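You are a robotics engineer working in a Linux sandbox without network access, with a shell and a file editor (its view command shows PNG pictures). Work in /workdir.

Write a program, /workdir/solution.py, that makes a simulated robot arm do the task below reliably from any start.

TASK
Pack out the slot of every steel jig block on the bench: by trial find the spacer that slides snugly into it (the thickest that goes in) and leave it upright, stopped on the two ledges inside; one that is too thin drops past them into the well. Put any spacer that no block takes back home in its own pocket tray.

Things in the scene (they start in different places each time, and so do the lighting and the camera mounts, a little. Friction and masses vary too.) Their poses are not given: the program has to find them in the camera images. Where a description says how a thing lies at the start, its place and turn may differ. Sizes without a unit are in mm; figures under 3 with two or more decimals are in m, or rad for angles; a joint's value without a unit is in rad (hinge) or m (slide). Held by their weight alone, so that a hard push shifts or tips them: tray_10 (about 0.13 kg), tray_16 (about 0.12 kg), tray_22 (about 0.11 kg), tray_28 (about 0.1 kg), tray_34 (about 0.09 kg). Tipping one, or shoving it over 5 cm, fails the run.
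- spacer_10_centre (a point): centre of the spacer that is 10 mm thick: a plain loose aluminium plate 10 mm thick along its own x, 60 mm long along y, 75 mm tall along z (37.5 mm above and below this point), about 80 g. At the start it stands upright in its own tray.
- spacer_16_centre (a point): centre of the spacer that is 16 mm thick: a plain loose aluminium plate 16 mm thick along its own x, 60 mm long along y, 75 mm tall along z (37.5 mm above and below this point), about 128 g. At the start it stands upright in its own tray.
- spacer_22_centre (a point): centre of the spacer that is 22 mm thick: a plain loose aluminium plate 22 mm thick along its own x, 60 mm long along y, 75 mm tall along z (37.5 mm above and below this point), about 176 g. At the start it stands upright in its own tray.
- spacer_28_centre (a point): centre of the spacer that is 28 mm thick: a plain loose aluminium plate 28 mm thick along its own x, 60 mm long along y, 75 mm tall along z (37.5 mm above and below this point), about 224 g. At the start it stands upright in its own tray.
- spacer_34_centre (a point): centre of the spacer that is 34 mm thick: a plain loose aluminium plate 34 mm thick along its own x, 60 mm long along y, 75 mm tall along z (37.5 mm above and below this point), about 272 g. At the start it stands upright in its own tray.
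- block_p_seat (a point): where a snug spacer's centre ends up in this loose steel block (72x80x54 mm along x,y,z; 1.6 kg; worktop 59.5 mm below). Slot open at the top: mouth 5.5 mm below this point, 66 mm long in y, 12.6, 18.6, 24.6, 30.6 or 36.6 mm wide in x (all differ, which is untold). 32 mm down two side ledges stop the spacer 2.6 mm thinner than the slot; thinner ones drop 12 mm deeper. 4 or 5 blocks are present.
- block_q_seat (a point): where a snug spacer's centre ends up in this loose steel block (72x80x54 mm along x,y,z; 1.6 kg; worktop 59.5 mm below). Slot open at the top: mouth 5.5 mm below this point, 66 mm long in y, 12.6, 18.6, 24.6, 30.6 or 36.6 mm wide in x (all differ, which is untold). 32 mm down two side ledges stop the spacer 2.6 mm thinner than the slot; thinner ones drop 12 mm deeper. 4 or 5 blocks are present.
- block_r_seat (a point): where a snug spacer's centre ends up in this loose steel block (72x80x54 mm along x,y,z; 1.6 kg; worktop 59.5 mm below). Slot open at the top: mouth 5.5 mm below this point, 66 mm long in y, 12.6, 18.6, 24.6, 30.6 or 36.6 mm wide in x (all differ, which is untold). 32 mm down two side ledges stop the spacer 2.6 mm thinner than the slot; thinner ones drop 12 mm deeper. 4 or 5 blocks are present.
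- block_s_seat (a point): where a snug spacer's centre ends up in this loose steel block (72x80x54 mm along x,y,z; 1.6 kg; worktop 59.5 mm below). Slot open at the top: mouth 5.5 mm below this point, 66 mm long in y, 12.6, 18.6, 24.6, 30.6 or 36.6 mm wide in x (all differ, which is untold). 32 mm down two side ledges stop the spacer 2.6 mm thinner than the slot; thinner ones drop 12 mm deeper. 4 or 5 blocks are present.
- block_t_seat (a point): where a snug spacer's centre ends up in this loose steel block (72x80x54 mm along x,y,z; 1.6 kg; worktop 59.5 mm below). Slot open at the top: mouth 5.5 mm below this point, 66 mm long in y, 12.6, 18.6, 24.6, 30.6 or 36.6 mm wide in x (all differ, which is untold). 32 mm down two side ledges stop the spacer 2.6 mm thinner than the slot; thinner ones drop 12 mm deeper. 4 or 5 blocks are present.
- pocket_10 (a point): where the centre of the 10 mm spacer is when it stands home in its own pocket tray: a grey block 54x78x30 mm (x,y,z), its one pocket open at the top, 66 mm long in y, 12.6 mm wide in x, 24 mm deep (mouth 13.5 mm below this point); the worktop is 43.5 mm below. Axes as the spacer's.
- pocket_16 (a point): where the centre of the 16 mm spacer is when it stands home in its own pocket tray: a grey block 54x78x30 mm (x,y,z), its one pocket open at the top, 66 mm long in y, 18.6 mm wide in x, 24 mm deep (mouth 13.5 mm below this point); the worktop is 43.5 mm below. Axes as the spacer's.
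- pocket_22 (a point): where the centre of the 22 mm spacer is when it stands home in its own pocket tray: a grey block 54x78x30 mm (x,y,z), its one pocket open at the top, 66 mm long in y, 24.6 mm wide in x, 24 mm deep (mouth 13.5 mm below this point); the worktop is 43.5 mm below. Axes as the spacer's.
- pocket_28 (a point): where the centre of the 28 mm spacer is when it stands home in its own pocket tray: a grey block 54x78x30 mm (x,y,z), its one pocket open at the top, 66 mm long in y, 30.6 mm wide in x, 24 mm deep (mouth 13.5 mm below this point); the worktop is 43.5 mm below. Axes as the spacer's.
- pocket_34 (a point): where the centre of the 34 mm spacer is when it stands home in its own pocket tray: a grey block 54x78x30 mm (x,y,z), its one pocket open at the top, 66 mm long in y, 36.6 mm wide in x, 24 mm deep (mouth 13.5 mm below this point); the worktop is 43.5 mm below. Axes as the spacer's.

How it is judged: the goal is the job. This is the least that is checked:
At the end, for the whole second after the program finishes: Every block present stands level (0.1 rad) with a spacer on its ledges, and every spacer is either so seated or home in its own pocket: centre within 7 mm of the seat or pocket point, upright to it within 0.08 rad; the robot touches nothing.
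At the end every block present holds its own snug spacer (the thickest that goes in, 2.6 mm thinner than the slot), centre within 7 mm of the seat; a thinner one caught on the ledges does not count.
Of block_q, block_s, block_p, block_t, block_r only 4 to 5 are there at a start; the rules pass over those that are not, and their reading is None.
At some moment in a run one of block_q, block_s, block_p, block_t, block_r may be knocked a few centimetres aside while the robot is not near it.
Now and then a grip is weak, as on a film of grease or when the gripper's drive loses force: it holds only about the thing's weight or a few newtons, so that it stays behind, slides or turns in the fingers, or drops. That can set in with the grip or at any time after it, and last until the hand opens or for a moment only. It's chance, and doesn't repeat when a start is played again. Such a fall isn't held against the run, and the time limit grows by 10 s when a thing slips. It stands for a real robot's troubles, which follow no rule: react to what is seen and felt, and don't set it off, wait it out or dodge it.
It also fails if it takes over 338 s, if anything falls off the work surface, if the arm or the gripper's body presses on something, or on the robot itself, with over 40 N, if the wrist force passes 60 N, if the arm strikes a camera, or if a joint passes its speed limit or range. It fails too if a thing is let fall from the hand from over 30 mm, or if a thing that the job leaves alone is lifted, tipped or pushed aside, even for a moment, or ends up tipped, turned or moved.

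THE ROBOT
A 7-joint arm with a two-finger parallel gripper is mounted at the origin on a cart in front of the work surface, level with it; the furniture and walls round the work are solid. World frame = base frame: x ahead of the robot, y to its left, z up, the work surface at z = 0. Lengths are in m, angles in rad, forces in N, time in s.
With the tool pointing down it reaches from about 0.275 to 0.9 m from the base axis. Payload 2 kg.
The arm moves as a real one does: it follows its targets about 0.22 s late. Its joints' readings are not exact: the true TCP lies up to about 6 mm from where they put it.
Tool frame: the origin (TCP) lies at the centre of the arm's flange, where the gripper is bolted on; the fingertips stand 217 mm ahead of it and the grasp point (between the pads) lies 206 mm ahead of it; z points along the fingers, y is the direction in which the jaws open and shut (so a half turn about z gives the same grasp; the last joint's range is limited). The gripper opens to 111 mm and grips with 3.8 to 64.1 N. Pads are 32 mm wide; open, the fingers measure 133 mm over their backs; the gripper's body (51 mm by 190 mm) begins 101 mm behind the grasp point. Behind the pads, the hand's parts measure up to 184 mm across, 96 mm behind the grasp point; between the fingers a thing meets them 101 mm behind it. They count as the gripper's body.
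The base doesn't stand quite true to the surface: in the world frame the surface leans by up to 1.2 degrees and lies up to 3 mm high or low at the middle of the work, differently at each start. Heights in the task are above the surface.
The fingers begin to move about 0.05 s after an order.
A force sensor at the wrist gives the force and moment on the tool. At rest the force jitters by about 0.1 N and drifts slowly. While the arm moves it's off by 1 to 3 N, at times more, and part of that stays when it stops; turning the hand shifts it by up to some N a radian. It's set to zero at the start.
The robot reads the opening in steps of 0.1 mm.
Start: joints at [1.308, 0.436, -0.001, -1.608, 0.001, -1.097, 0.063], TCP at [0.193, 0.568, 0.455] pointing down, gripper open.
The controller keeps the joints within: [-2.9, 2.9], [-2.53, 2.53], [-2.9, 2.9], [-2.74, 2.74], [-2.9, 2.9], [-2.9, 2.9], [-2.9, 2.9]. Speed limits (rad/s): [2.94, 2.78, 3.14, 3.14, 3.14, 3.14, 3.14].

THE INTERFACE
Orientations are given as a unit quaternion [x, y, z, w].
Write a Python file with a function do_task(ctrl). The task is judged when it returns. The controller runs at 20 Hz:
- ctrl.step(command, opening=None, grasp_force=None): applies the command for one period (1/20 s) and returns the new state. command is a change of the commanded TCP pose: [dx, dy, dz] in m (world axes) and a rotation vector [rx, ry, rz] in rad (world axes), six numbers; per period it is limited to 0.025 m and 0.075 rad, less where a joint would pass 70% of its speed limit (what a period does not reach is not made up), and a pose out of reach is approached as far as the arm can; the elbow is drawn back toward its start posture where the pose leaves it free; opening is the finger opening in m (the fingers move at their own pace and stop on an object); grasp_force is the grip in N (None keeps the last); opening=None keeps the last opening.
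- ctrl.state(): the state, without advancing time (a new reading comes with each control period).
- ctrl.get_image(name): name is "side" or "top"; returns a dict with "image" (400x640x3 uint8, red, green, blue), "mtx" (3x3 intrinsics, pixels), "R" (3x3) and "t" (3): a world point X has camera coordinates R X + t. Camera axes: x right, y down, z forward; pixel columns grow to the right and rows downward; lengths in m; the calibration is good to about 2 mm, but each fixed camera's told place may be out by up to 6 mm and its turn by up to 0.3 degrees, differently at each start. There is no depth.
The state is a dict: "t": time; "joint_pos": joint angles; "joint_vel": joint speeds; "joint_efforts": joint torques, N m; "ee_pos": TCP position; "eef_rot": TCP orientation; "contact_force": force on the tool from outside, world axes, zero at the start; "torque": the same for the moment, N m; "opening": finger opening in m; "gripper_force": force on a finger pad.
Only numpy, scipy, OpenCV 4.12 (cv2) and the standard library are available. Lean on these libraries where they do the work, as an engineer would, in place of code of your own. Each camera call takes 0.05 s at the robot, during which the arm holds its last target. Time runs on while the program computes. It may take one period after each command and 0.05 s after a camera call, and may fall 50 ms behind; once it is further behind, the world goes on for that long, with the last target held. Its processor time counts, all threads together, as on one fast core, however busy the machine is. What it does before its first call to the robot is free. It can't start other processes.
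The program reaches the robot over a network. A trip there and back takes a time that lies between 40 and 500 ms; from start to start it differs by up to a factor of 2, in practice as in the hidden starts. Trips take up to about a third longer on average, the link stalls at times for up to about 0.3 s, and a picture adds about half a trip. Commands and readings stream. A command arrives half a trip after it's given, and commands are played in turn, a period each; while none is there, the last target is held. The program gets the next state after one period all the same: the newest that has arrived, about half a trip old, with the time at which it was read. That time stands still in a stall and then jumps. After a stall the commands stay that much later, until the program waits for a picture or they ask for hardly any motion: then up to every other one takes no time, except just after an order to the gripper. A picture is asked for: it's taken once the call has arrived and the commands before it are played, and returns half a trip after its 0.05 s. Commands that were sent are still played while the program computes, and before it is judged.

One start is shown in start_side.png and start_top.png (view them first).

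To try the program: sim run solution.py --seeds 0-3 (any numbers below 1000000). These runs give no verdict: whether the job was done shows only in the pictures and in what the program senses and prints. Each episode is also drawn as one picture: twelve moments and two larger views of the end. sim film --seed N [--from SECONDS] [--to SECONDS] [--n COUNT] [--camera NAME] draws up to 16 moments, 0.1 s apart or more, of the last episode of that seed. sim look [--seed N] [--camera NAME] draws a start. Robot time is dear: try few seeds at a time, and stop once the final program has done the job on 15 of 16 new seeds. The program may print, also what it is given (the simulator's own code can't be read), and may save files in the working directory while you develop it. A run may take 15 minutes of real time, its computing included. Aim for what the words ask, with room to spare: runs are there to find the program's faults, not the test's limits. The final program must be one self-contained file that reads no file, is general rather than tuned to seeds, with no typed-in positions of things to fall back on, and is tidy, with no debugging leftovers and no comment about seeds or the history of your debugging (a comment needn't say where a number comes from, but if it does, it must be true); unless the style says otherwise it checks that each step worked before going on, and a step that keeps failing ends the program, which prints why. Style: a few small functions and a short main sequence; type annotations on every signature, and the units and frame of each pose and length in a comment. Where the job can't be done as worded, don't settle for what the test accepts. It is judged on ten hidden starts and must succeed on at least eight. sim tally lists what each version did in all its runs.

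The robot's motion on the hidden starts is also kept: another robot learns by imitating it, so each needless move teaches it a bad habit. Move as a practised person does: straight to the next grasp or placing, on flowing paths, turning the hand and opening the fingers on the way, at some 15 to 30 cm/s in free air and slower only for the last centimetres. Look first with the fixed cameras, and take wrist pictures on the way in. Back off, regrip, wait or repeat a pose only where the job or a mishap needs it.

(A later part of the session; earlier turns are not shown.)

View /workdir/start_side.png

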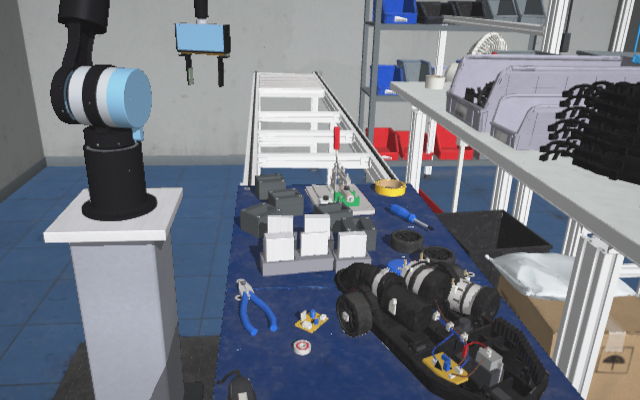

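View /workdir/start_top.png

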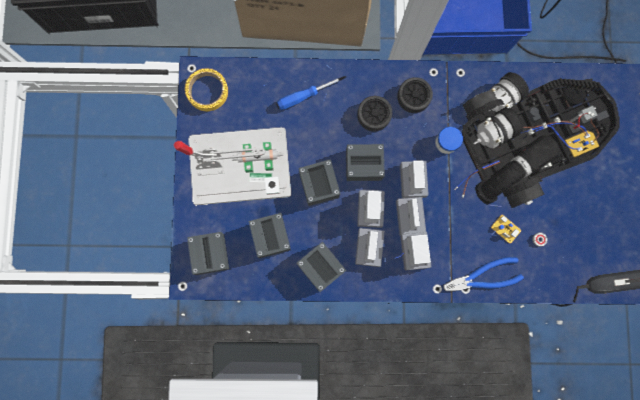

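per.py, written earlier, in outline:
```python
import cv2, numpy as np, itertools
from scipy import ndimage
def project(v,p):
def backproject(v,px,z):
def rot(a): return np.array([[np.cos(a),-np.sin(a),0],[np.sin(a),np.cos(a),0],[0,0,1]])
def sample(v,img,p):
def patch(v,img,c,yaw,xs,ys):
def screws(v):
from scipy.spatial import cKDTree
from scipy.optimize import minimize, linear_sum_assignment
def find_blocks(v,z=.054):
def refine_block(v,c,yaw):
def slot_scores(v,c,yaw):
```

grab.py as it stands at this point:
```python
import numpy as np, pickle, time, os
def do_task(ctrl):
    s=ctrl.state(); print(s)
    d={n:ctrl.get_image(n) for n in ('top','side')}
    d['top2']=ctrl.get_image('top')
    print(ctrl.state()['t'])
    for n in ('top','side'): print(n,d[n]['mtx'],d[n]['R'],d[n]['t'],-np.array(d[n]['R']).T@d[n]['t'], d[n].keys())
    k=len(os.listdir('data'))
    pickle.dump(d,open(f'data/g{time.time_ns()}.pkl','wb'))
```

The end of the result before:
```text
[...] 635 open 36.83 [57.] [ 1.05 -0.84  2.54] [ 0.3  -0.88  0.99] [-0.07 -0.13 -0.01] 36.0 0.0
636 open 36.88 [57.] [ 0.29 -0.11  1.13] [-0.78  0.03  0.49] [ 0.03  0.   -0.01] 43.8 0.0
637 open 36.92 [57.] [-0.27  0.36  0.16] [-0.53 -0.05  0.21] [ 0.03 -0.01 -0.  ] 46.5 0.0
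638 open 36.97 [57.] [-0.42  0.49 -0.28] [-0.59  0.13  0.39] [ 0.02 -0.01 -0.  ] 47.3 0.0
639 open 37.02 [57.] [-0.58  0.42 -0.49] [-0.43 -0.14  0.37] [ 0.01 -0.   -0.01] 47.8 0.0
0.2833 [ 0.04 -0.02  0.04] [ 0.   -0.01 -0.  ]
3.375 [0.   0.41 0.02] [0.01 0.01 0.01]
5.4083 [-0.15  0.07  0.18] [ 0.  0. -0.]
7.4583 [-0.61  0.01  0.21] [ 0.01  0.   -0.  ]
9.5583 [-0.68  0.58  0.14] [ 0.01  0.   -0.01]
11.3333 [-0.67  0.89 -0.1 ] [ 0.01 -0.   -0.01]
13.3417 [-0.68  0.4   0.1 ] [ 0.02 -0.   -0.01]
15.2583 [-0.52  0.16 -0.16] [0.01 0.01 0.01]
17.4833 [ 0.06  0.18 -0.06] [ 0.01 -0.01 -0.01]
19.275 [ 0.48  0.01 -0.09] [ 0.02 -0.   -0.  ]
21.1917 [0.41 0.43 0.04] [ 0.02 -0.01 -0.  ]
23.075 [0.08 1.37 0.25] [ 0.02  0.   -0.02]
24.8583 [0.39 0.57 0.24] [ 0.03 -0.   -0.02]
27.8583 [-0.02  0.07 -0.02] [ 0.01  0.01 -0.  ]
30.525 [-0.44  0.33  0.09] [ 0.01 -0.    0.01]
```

```bash
cd /workdir; cat > fit.py <<'E'
import cv2, numpy as np, itertools
from per import *
from scipy.spatial.transform import Rotation as Ro
def edge_points(boxes,step=.004):
    idx=[];U=[];D=[]
    for k,(R,c,h) in enumerate(boxes):
        for ax in range(3):
            n=int(2*h[ax]/step)
            if n<2: continue
            for a,b in itertools.product((-1,1),repeat=2):
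                u=np.roll(np.c_[np.linspace(-1,1,n+2)[1:-1],np.full(n,a),np.full(n,b)],ax,1)
                U.append(u);D.append(np.tile(R[:,ax],(n,1)));idx+=[k]*n
    return np.array(idx),np.vstack(U),np.vstack(D)
def place(boxes,idx,U):
    R,c,h=(np.array(x)[idx] for x in zip(*boxes))
    return c+np.einsum('nij,nj->ni',R,U*h)
def visible(v,P,boxes):
    eye=-v['R'].T@v['t']; ok=np.ones(len(P),bool)
    for R,c,h in boxes:
        o=(P-c)@R; d=(eye-P)@R+1e-12
        a=(-h+1e-4-o)/d; b=(h-1e-4-o)/d
        ok&=np.minimum(a,b).max(1).clip(0)>np.maximum(a,b).min(1)
    return ok
OFF=np.arange(-10,10.01,.125)
def profiles(v,uv,n):
    m=(uv[:,None]+OFF[None,:,None]*n[:,None]).astype(np.float32)
    p=cv2.remap(v['image'].astype(np.float32),m,None,cv2.INTER_CUBIC)
    g=np.linalg.norm(ndimage.gaussian_filter1d(p,3,axis=1,order=1),axis=2)*8
    pk=g==ndimage.maximum_filter1d(g,9,axis=1)
    return pk*g**2/(g**2+20**2)
def fit_edges(views,model,sigma,others=(),search=0,dbg=None):
    sigma=np.array(sigma,float); n=len(sigma)
    b0=model(np.zeros(n)); idx,U,D=edge_points(b0); P=place(b0,idx,U)
    dP=[place(model(e*sigma*.1),idx,U) for e in np.eye(n)]
    J=[];G=[];info=[]
    for v in views:
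        ok=visible(v,P,[*b0,*others]); uv=project(v,P[ok]); t=project(v,P[ok]+1e-3*D[ok])-uv
        nr=t[:,::-1]*[1,-1]/np.linalg.norm(t,axis=1,keepdims=True)
        J.append(np.stack([((project(v,q[ok])-uv)*nr).sum(1)*10 for q in dP],1)); G.append(profiles(v,uv,nr))
        info.append((idx[ok],U[ok],uv,nr))
    J=np.vstack(J);G=np.vstack(G); x=np.zeros(n)
    if search:
        grid=np.array(list(itertools.product(*[np.linspace(-2,2,15)]*search)))
        S=ndimage.gaussian_filter1d(G,5,axis=1)
        k=((grid@J[:,:search].T-OFF[0])*8+.5).astype(int).clip(0,len(OFF)-1)
        x[:search]=grid[S[np.arange(len(J)),k].sum(1).argmax()]
    for w in (.9,.8,.7,.6,.6,.5,.5,.5,.5,.5):
        K=G*np.exp(-.5*((OFF-(J@x)[:,None])/w)**2)
        W=K.sum(1); tgt=K@OFF
        x=np.linalg.solve(J.T@(J*W[:,None])+np.eye(n),J.T@tgt)
    if dbg is not None: dbg.update(info=info,W=W,res=tgt/(W+1e-9)-J@x,pred=J@x)
    return x*sigma,W.mean()
def hand(s,d,dims):
    R=Ro.from_quat(s['eef_rot']).as_matrix(); p=s['ee_pos']+d
    hx,hy,hc,z0,z1,fx,fi,fo,zt=dims
    o=s['opening']/2
    B=[([0,0,(z0+z1)/2],[hx,hc,(z1-z0)/2])]
    for q in(-1,1):
        B.append(([0,q*(hy+hc)/2,(z0+z1)/2],[hx,(hy-hc)/2,(z1-z0)/2]))
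        B.append(([0,q*(o+(fi+fo)/2),(zt+.11)/2],[fx,(fo-fi)/2,(zt-.11)/2]))
    return [(R,p+R@c,np.array(h)) for c,h in B]
def shifted(v,du):
    return dict(v,t=v['t']+[du,0,0])
def overlay(v,boxes,k=5,r=70,others=()):
    idx,U,D=edge_points(boxes);P=place(boxes,idx,U);uv=project(v,P[visible(v,P,[*boxes,*others])])
    o=((uv.min(0)+uv.max(0))/2).astype(int)-r
    im=cv2.warpAffine(v['image'],np.array([[k,0,-o[0]*k],[0,k,-o[1]*k]],float),(2*r*k,2*r*k),flags=cv2.INTER_CUBIC)
    for q in (uv-o)*k: cv2.circle(im,tuple(np.round(q).astype(int)),1,(255,0,0),-1)
    return im[...,::-1]
E
cat > t2.py <<'E'
from fit import *
import pickle,time
np.set_printoptions(linewidth=200,suppress=True,precision=2)
dims=np.array([.0255,.095,.089,.0,.092,.015,0,.011,.217])
sets=[pickle.load(open(f'data/e{i}.pkl','rb'))[1][1:] for i in(1,2)]
for it in range(4):
  dd=[]
  for pics,du in zip(sets,(-.005,0)):
    for p in pics:
        s=p['s']
        t0=time.time()
        d,q=fit_edges([p['top']],lambda x:hand(s,np.r_[x,0],dims),[.006]*2,search=2)
        e,q2=fit_edges([p['side']],lambda x:hand(s,np.r_[x[0],d[1],x[1]],dims),[.006]*2,search=2)
        d2,q=fit_edges([p['top']],lambda x:hand(s,np.r_[d+x,e[1]],dims),[.003]*2); d=d+d2
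        t1=time.time()-t0
        a,_=fit_edges([p['top']],lambda x:hand(s,np.r_[d+x[:2],e[1]],dims+x[2:]),[.002]*11)
        b,_=fit_edges([p['side']],lambda x:hand(s,np.r_[e[0]+x[0],d[1],e[1]+x[1]],dims+np.r_[x[2:],0]),[.002]*10)
        dd.append((a[2:],np.r_[b[2:],0]))
        p['d']=d;p['e']=e
        if it==3: print(p['tag'],s['ee_pos']*1e3,d*1e3,e*1e3,round(q,2),round(q2,2),round(t1,3))
  m=np.median(dd,0); print(m*1e3)
  dims[:3]+=m[0,:3]; dims[3:]+=m[1,3:]
  print(dims*1e3)
P=[sets[1][i] for i in(1,3,6,11)]
cv2.imwrite('z1.png',np.vstack([np.hstack([overlay(p['top'],hand(p['s'],np.r_[p['d'],p['e'][1]],dims),4,60) for p in P]),np.hstack([overlay(p['side'],hand(p['s'],np.r_[p['e'][0],p['d'][1],p['e'][1]],dims),4,60) for p in P])]))
E
python3 t2.py
```

View /workdir/z1.png

```text
[[-0.27 -0.45  0.34  0.19 -0.07  0.    0.11  0.   -0.  ]
 [-0.25 -1.12  0.44  0.41 -0.93  0.62  2.06 -0.42  0.  ]]
[ 25.23  94.55  89.34   0.41  91.07  15.62   2.06  10.58 217.  ]
[[ 0.01 -0.01 -0.01  0.13 -0.08 -0.02  0.03  0.   -0.  ]
 [ 0.02 -0.84  0.14  0.15 -0.5   0.21  0.56 -0.14  0.  ]]
[ 25.24  94.54  89.33   0.56  90.57  15.83   2.62  10.45 217.  ]
[[ 0.    0.02  0.04  0.07 -0.04  0.    0.    0.    0.  ]
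 [ 0.   -0.81  0.15 -0.01 -0.27  0.06  0.38 -0.1   0.  ]]
[ 25.24  94.56  89.37   0.55  90.3   15.89   2.99  10.35 217.  ]
go [ 525.63 -170.23  366.38] [ 4.78 -0.87] [0.45 2.96] 0.5 0.7 0.037
down [ 525.65 -170.21  268.37] [ 5.16 -0.92] [0.86 3.3 ] 0.45 0.71 0.038
close [ 525.64 -170.19  268.31] [ 5.19 -0.96] [0.91 3.24] 0.43 0.7 0.046
lift [ 525.91 -170.25  386.49] [ 4.56 -0.83] [0.3  2.99] 0.48 0.67 0.048
carry [444.81  92.98 328.35] [6.06 0.46] [1.14 3.09] 0.65 0.62 0.052
touch [445.48  92.41 318.77] [6.08 0.31] [1.31 3.12] 0.64 0.64 0.053
insert [457.21  94.54 318.36] [5.94 0.07] [1.23 3.3 ] 0.65 0.6 0.053
up [458.44  95.41 396.9 ] [5.82 0.08] [0.99 2.97] 0.62 0.63 0.055
go [ 566.4  -374.96  366.33] [ 3.72 -1.27] [-0.24  3.62] 0.44 0.72 0.047
down [ 566.29 -374.96  268.26] [ 3.72 -1.43] [-0.08  4.  ] 0.42 0.67 0.039
close [ 566.38 -375.03  268.31] [ 3.99 -1.71] [-0.12  4.1 ] 0.39 0.65 0.04
lift [ 566.37 -375.15  386.21] [ 3.6  -1.36] [-0.25  3.51] 0.43 0.68 0.041
carry [431.82 -33.85 328.36] [ 5.38 -0.31] [1.1  2.69] 0.63 0.62 0.039
touch [431.79 -33.85 303.23] [ 5.61 -0.31] [1.16 2.71] 0.63 0.61 0.039
pose [420.21  80.23 346.16] [-2.74  7.12] [ 5.9  -1.52] 0.76 0.74 0.039
pose [420.08  79.89 346.09] [-1.98  6.75] [ 6.13 -1.51] 0.65 0.65 0.041
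pose [420.08 -50.03 331.13] [-2.62  6.35] [ 5.93 -1.58] 0.47 0.75 0.037
pose [ 420.03 -180.08  331.17] [-6.58  2.5 ] [ 5.34 -0.41] 0.39 0.65 0.057
pose [ 499.99 -150.22  331.22] [-2.63  5.71] [ 6.03 -0.81] 0.51 0.65 0.038
pose [ 640.13 -150.01  331.23] [-2.58  5.69] [ 6.98 -0.01] 0.5 0.66 0.045
pose [ 640.17 -249.73  330.98] [-2.47  5.69] [6.31 0.28] 0.47 0.63 0.045
pose [ 640.06 -249.81  331.2 ] [-2.5   5.08] [6.79 0.19] 0.34 0.59 0.039
pose [ 550.25 -349.63  331.35] [-2.77  5.4 ] [5.84 0.18] 0.28 0.65 0.042
pose [ 420.2  -349.9   330.97] [-2.44  5.15] [ 4.69 -0.84] 0.41 0.62 0.057
pose [ 420.28 -349.75  331.06] [-2.73  5.96] [ 5.31 -1.54] 0.34 0.68 0.05
pose [ 500.09 -199.44  330.73] [-3.    5.36] [ 5.73 -1.9 ] 0.52 0.64 0.049
pose [ 500.07 -199.99  331.01] [-2.68  5.21] [ 5.82 -0.7 ] 0.66 0.61 0.051
down [ 520.92 -378.01  278.2 ] [-2.85  5.2 ] [5.56 0.37] 0.38 0.66 0.039
[[ 0.01 -0.    0.    0.09 -0.08  0.   -0.03  0.    0.  ]
 [-0.01 -0.82  0.17 -0.04 -0.1   0.04  0.06 -0.05  0.  ]]
[ 25.25  94.55  89.37   0.5   90.2   15.93   3.06  10.29 217.  ]
```

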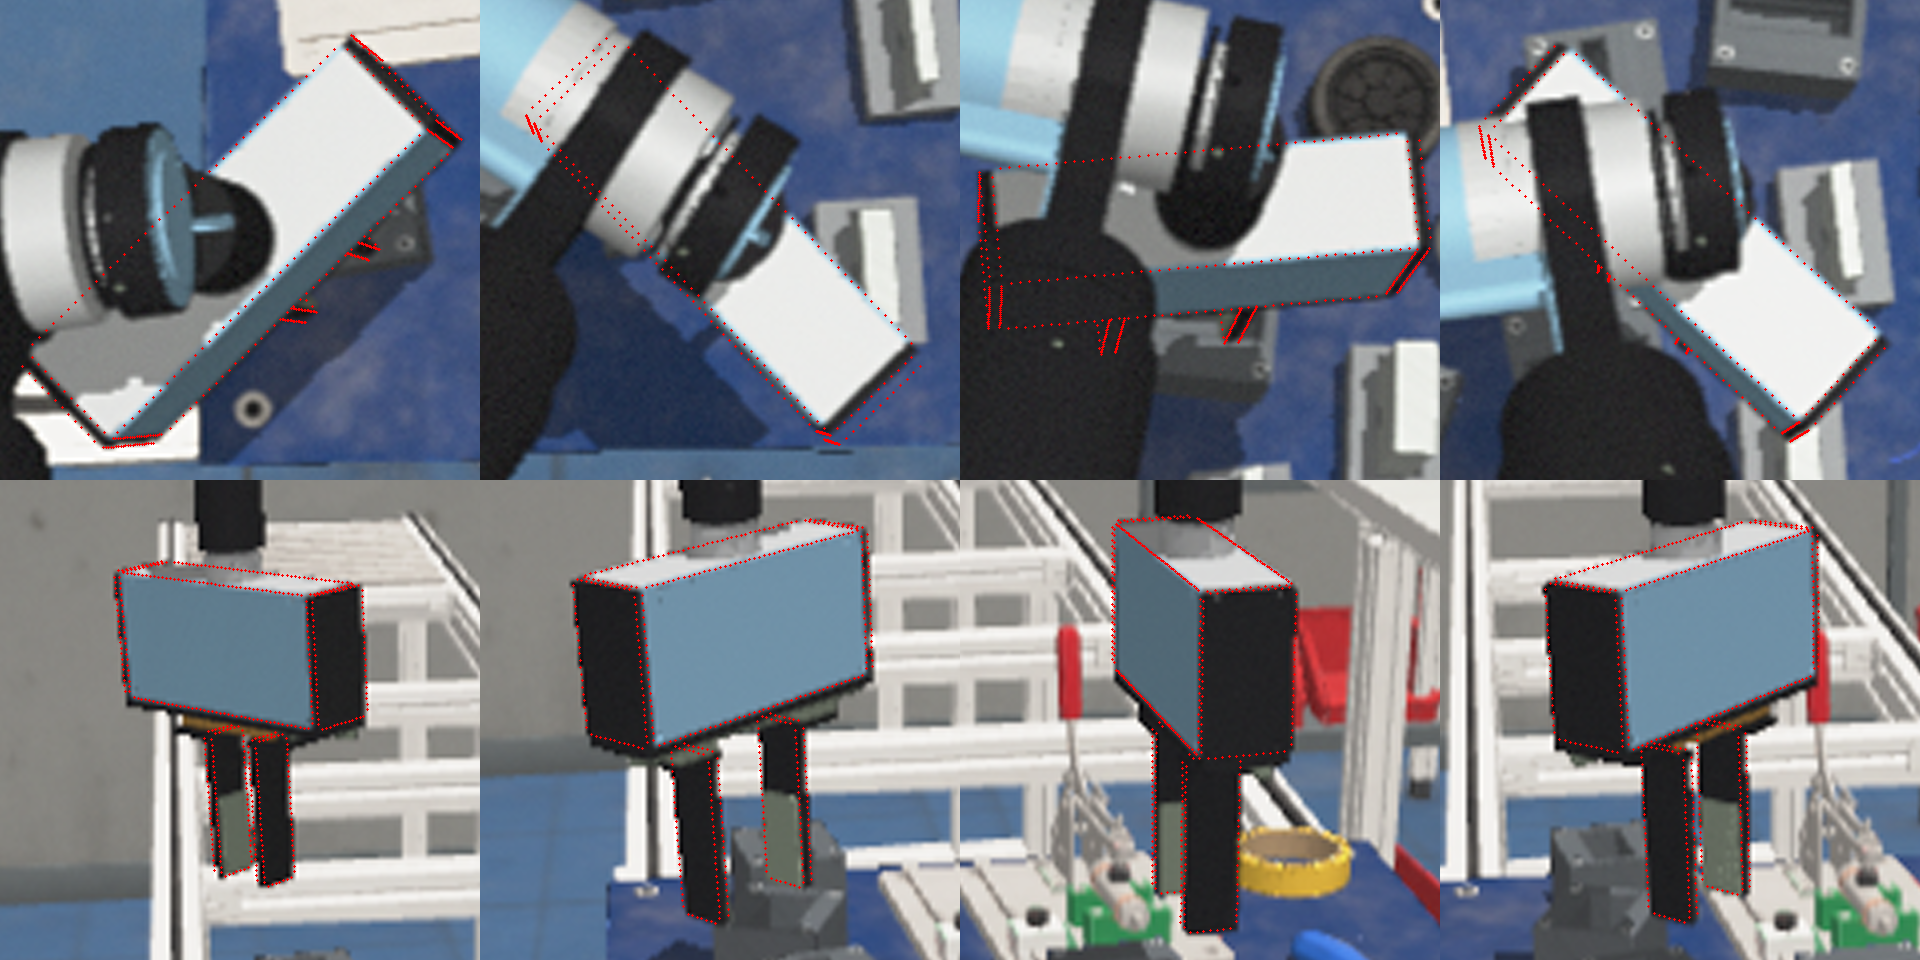

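```bash
cd /workdir; cat > grab.py <<'E'
import pickle, time
def do_task(ctrl):
    d={n:ctrl.get_image(n) for n in ('top','side')}
    print(ctrl.state()['t'])
    pickle.dump(d,open(f'data/g{time.time_ns()}.pkl','wb'))
E
for s in 3 4 5 15 16 18 20 24 28 33; do sim run grab.py --seeds $s | grep -A1 -E "printed" | tail -1; mv data/g1?????*.pkl data/s$s.pkl; done; cp data/g0.pkl data/s0.pkl
python3 - <<'E'
import pickle,cv2,numpy as np,glob
pickle.dump(pickle.load(open('data/e2.pkl','rb'))[1][0],open('data/s1.pkl','wb'))
F=sorted(glob.glob('data/s*.pkl'));print(F)
D=[pickle.load(open(f,'rb')) for f in F]
g=lambda L:np.vstack([np.hstack(L[i:i+4]) for i in range(0,12,4)])[...,::-1]
cv2.imwrite('z1.png',g([cv2.resize(d['top']['image'][100:310,170:460],None,fx=1.7,fy=1.7,interpolation=cv2.INTER_CUBIC) for d in D]))
cv2.imwrite('z2.png',g([cv2.resize(d['side']['image'][160:300,225:405],None,fx=2.7,fy=2.7,interpolation=cv2.INTER_CUBIC) for d in D]))
E
```

View /workdir/z1.png

View /workdir/z2.png

```text
    0.25
    0.2917
    0.4917
    0.35
    0.2917
    0.2417
    0.275
    0.3
    0.2583
    0.3
['data/s0.pkl', 'data/s1.pkl', 'data/s15.pkl', 'data/s16.pkl', 'data/s18.pkl', 'data/s20.pkl', 'data/s24.pkl', 'data/s28.pkl', 'data/s3.pkl', 'data/s33.pkl', 'data/s4.pkl', 'data/s5.pkl']
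```

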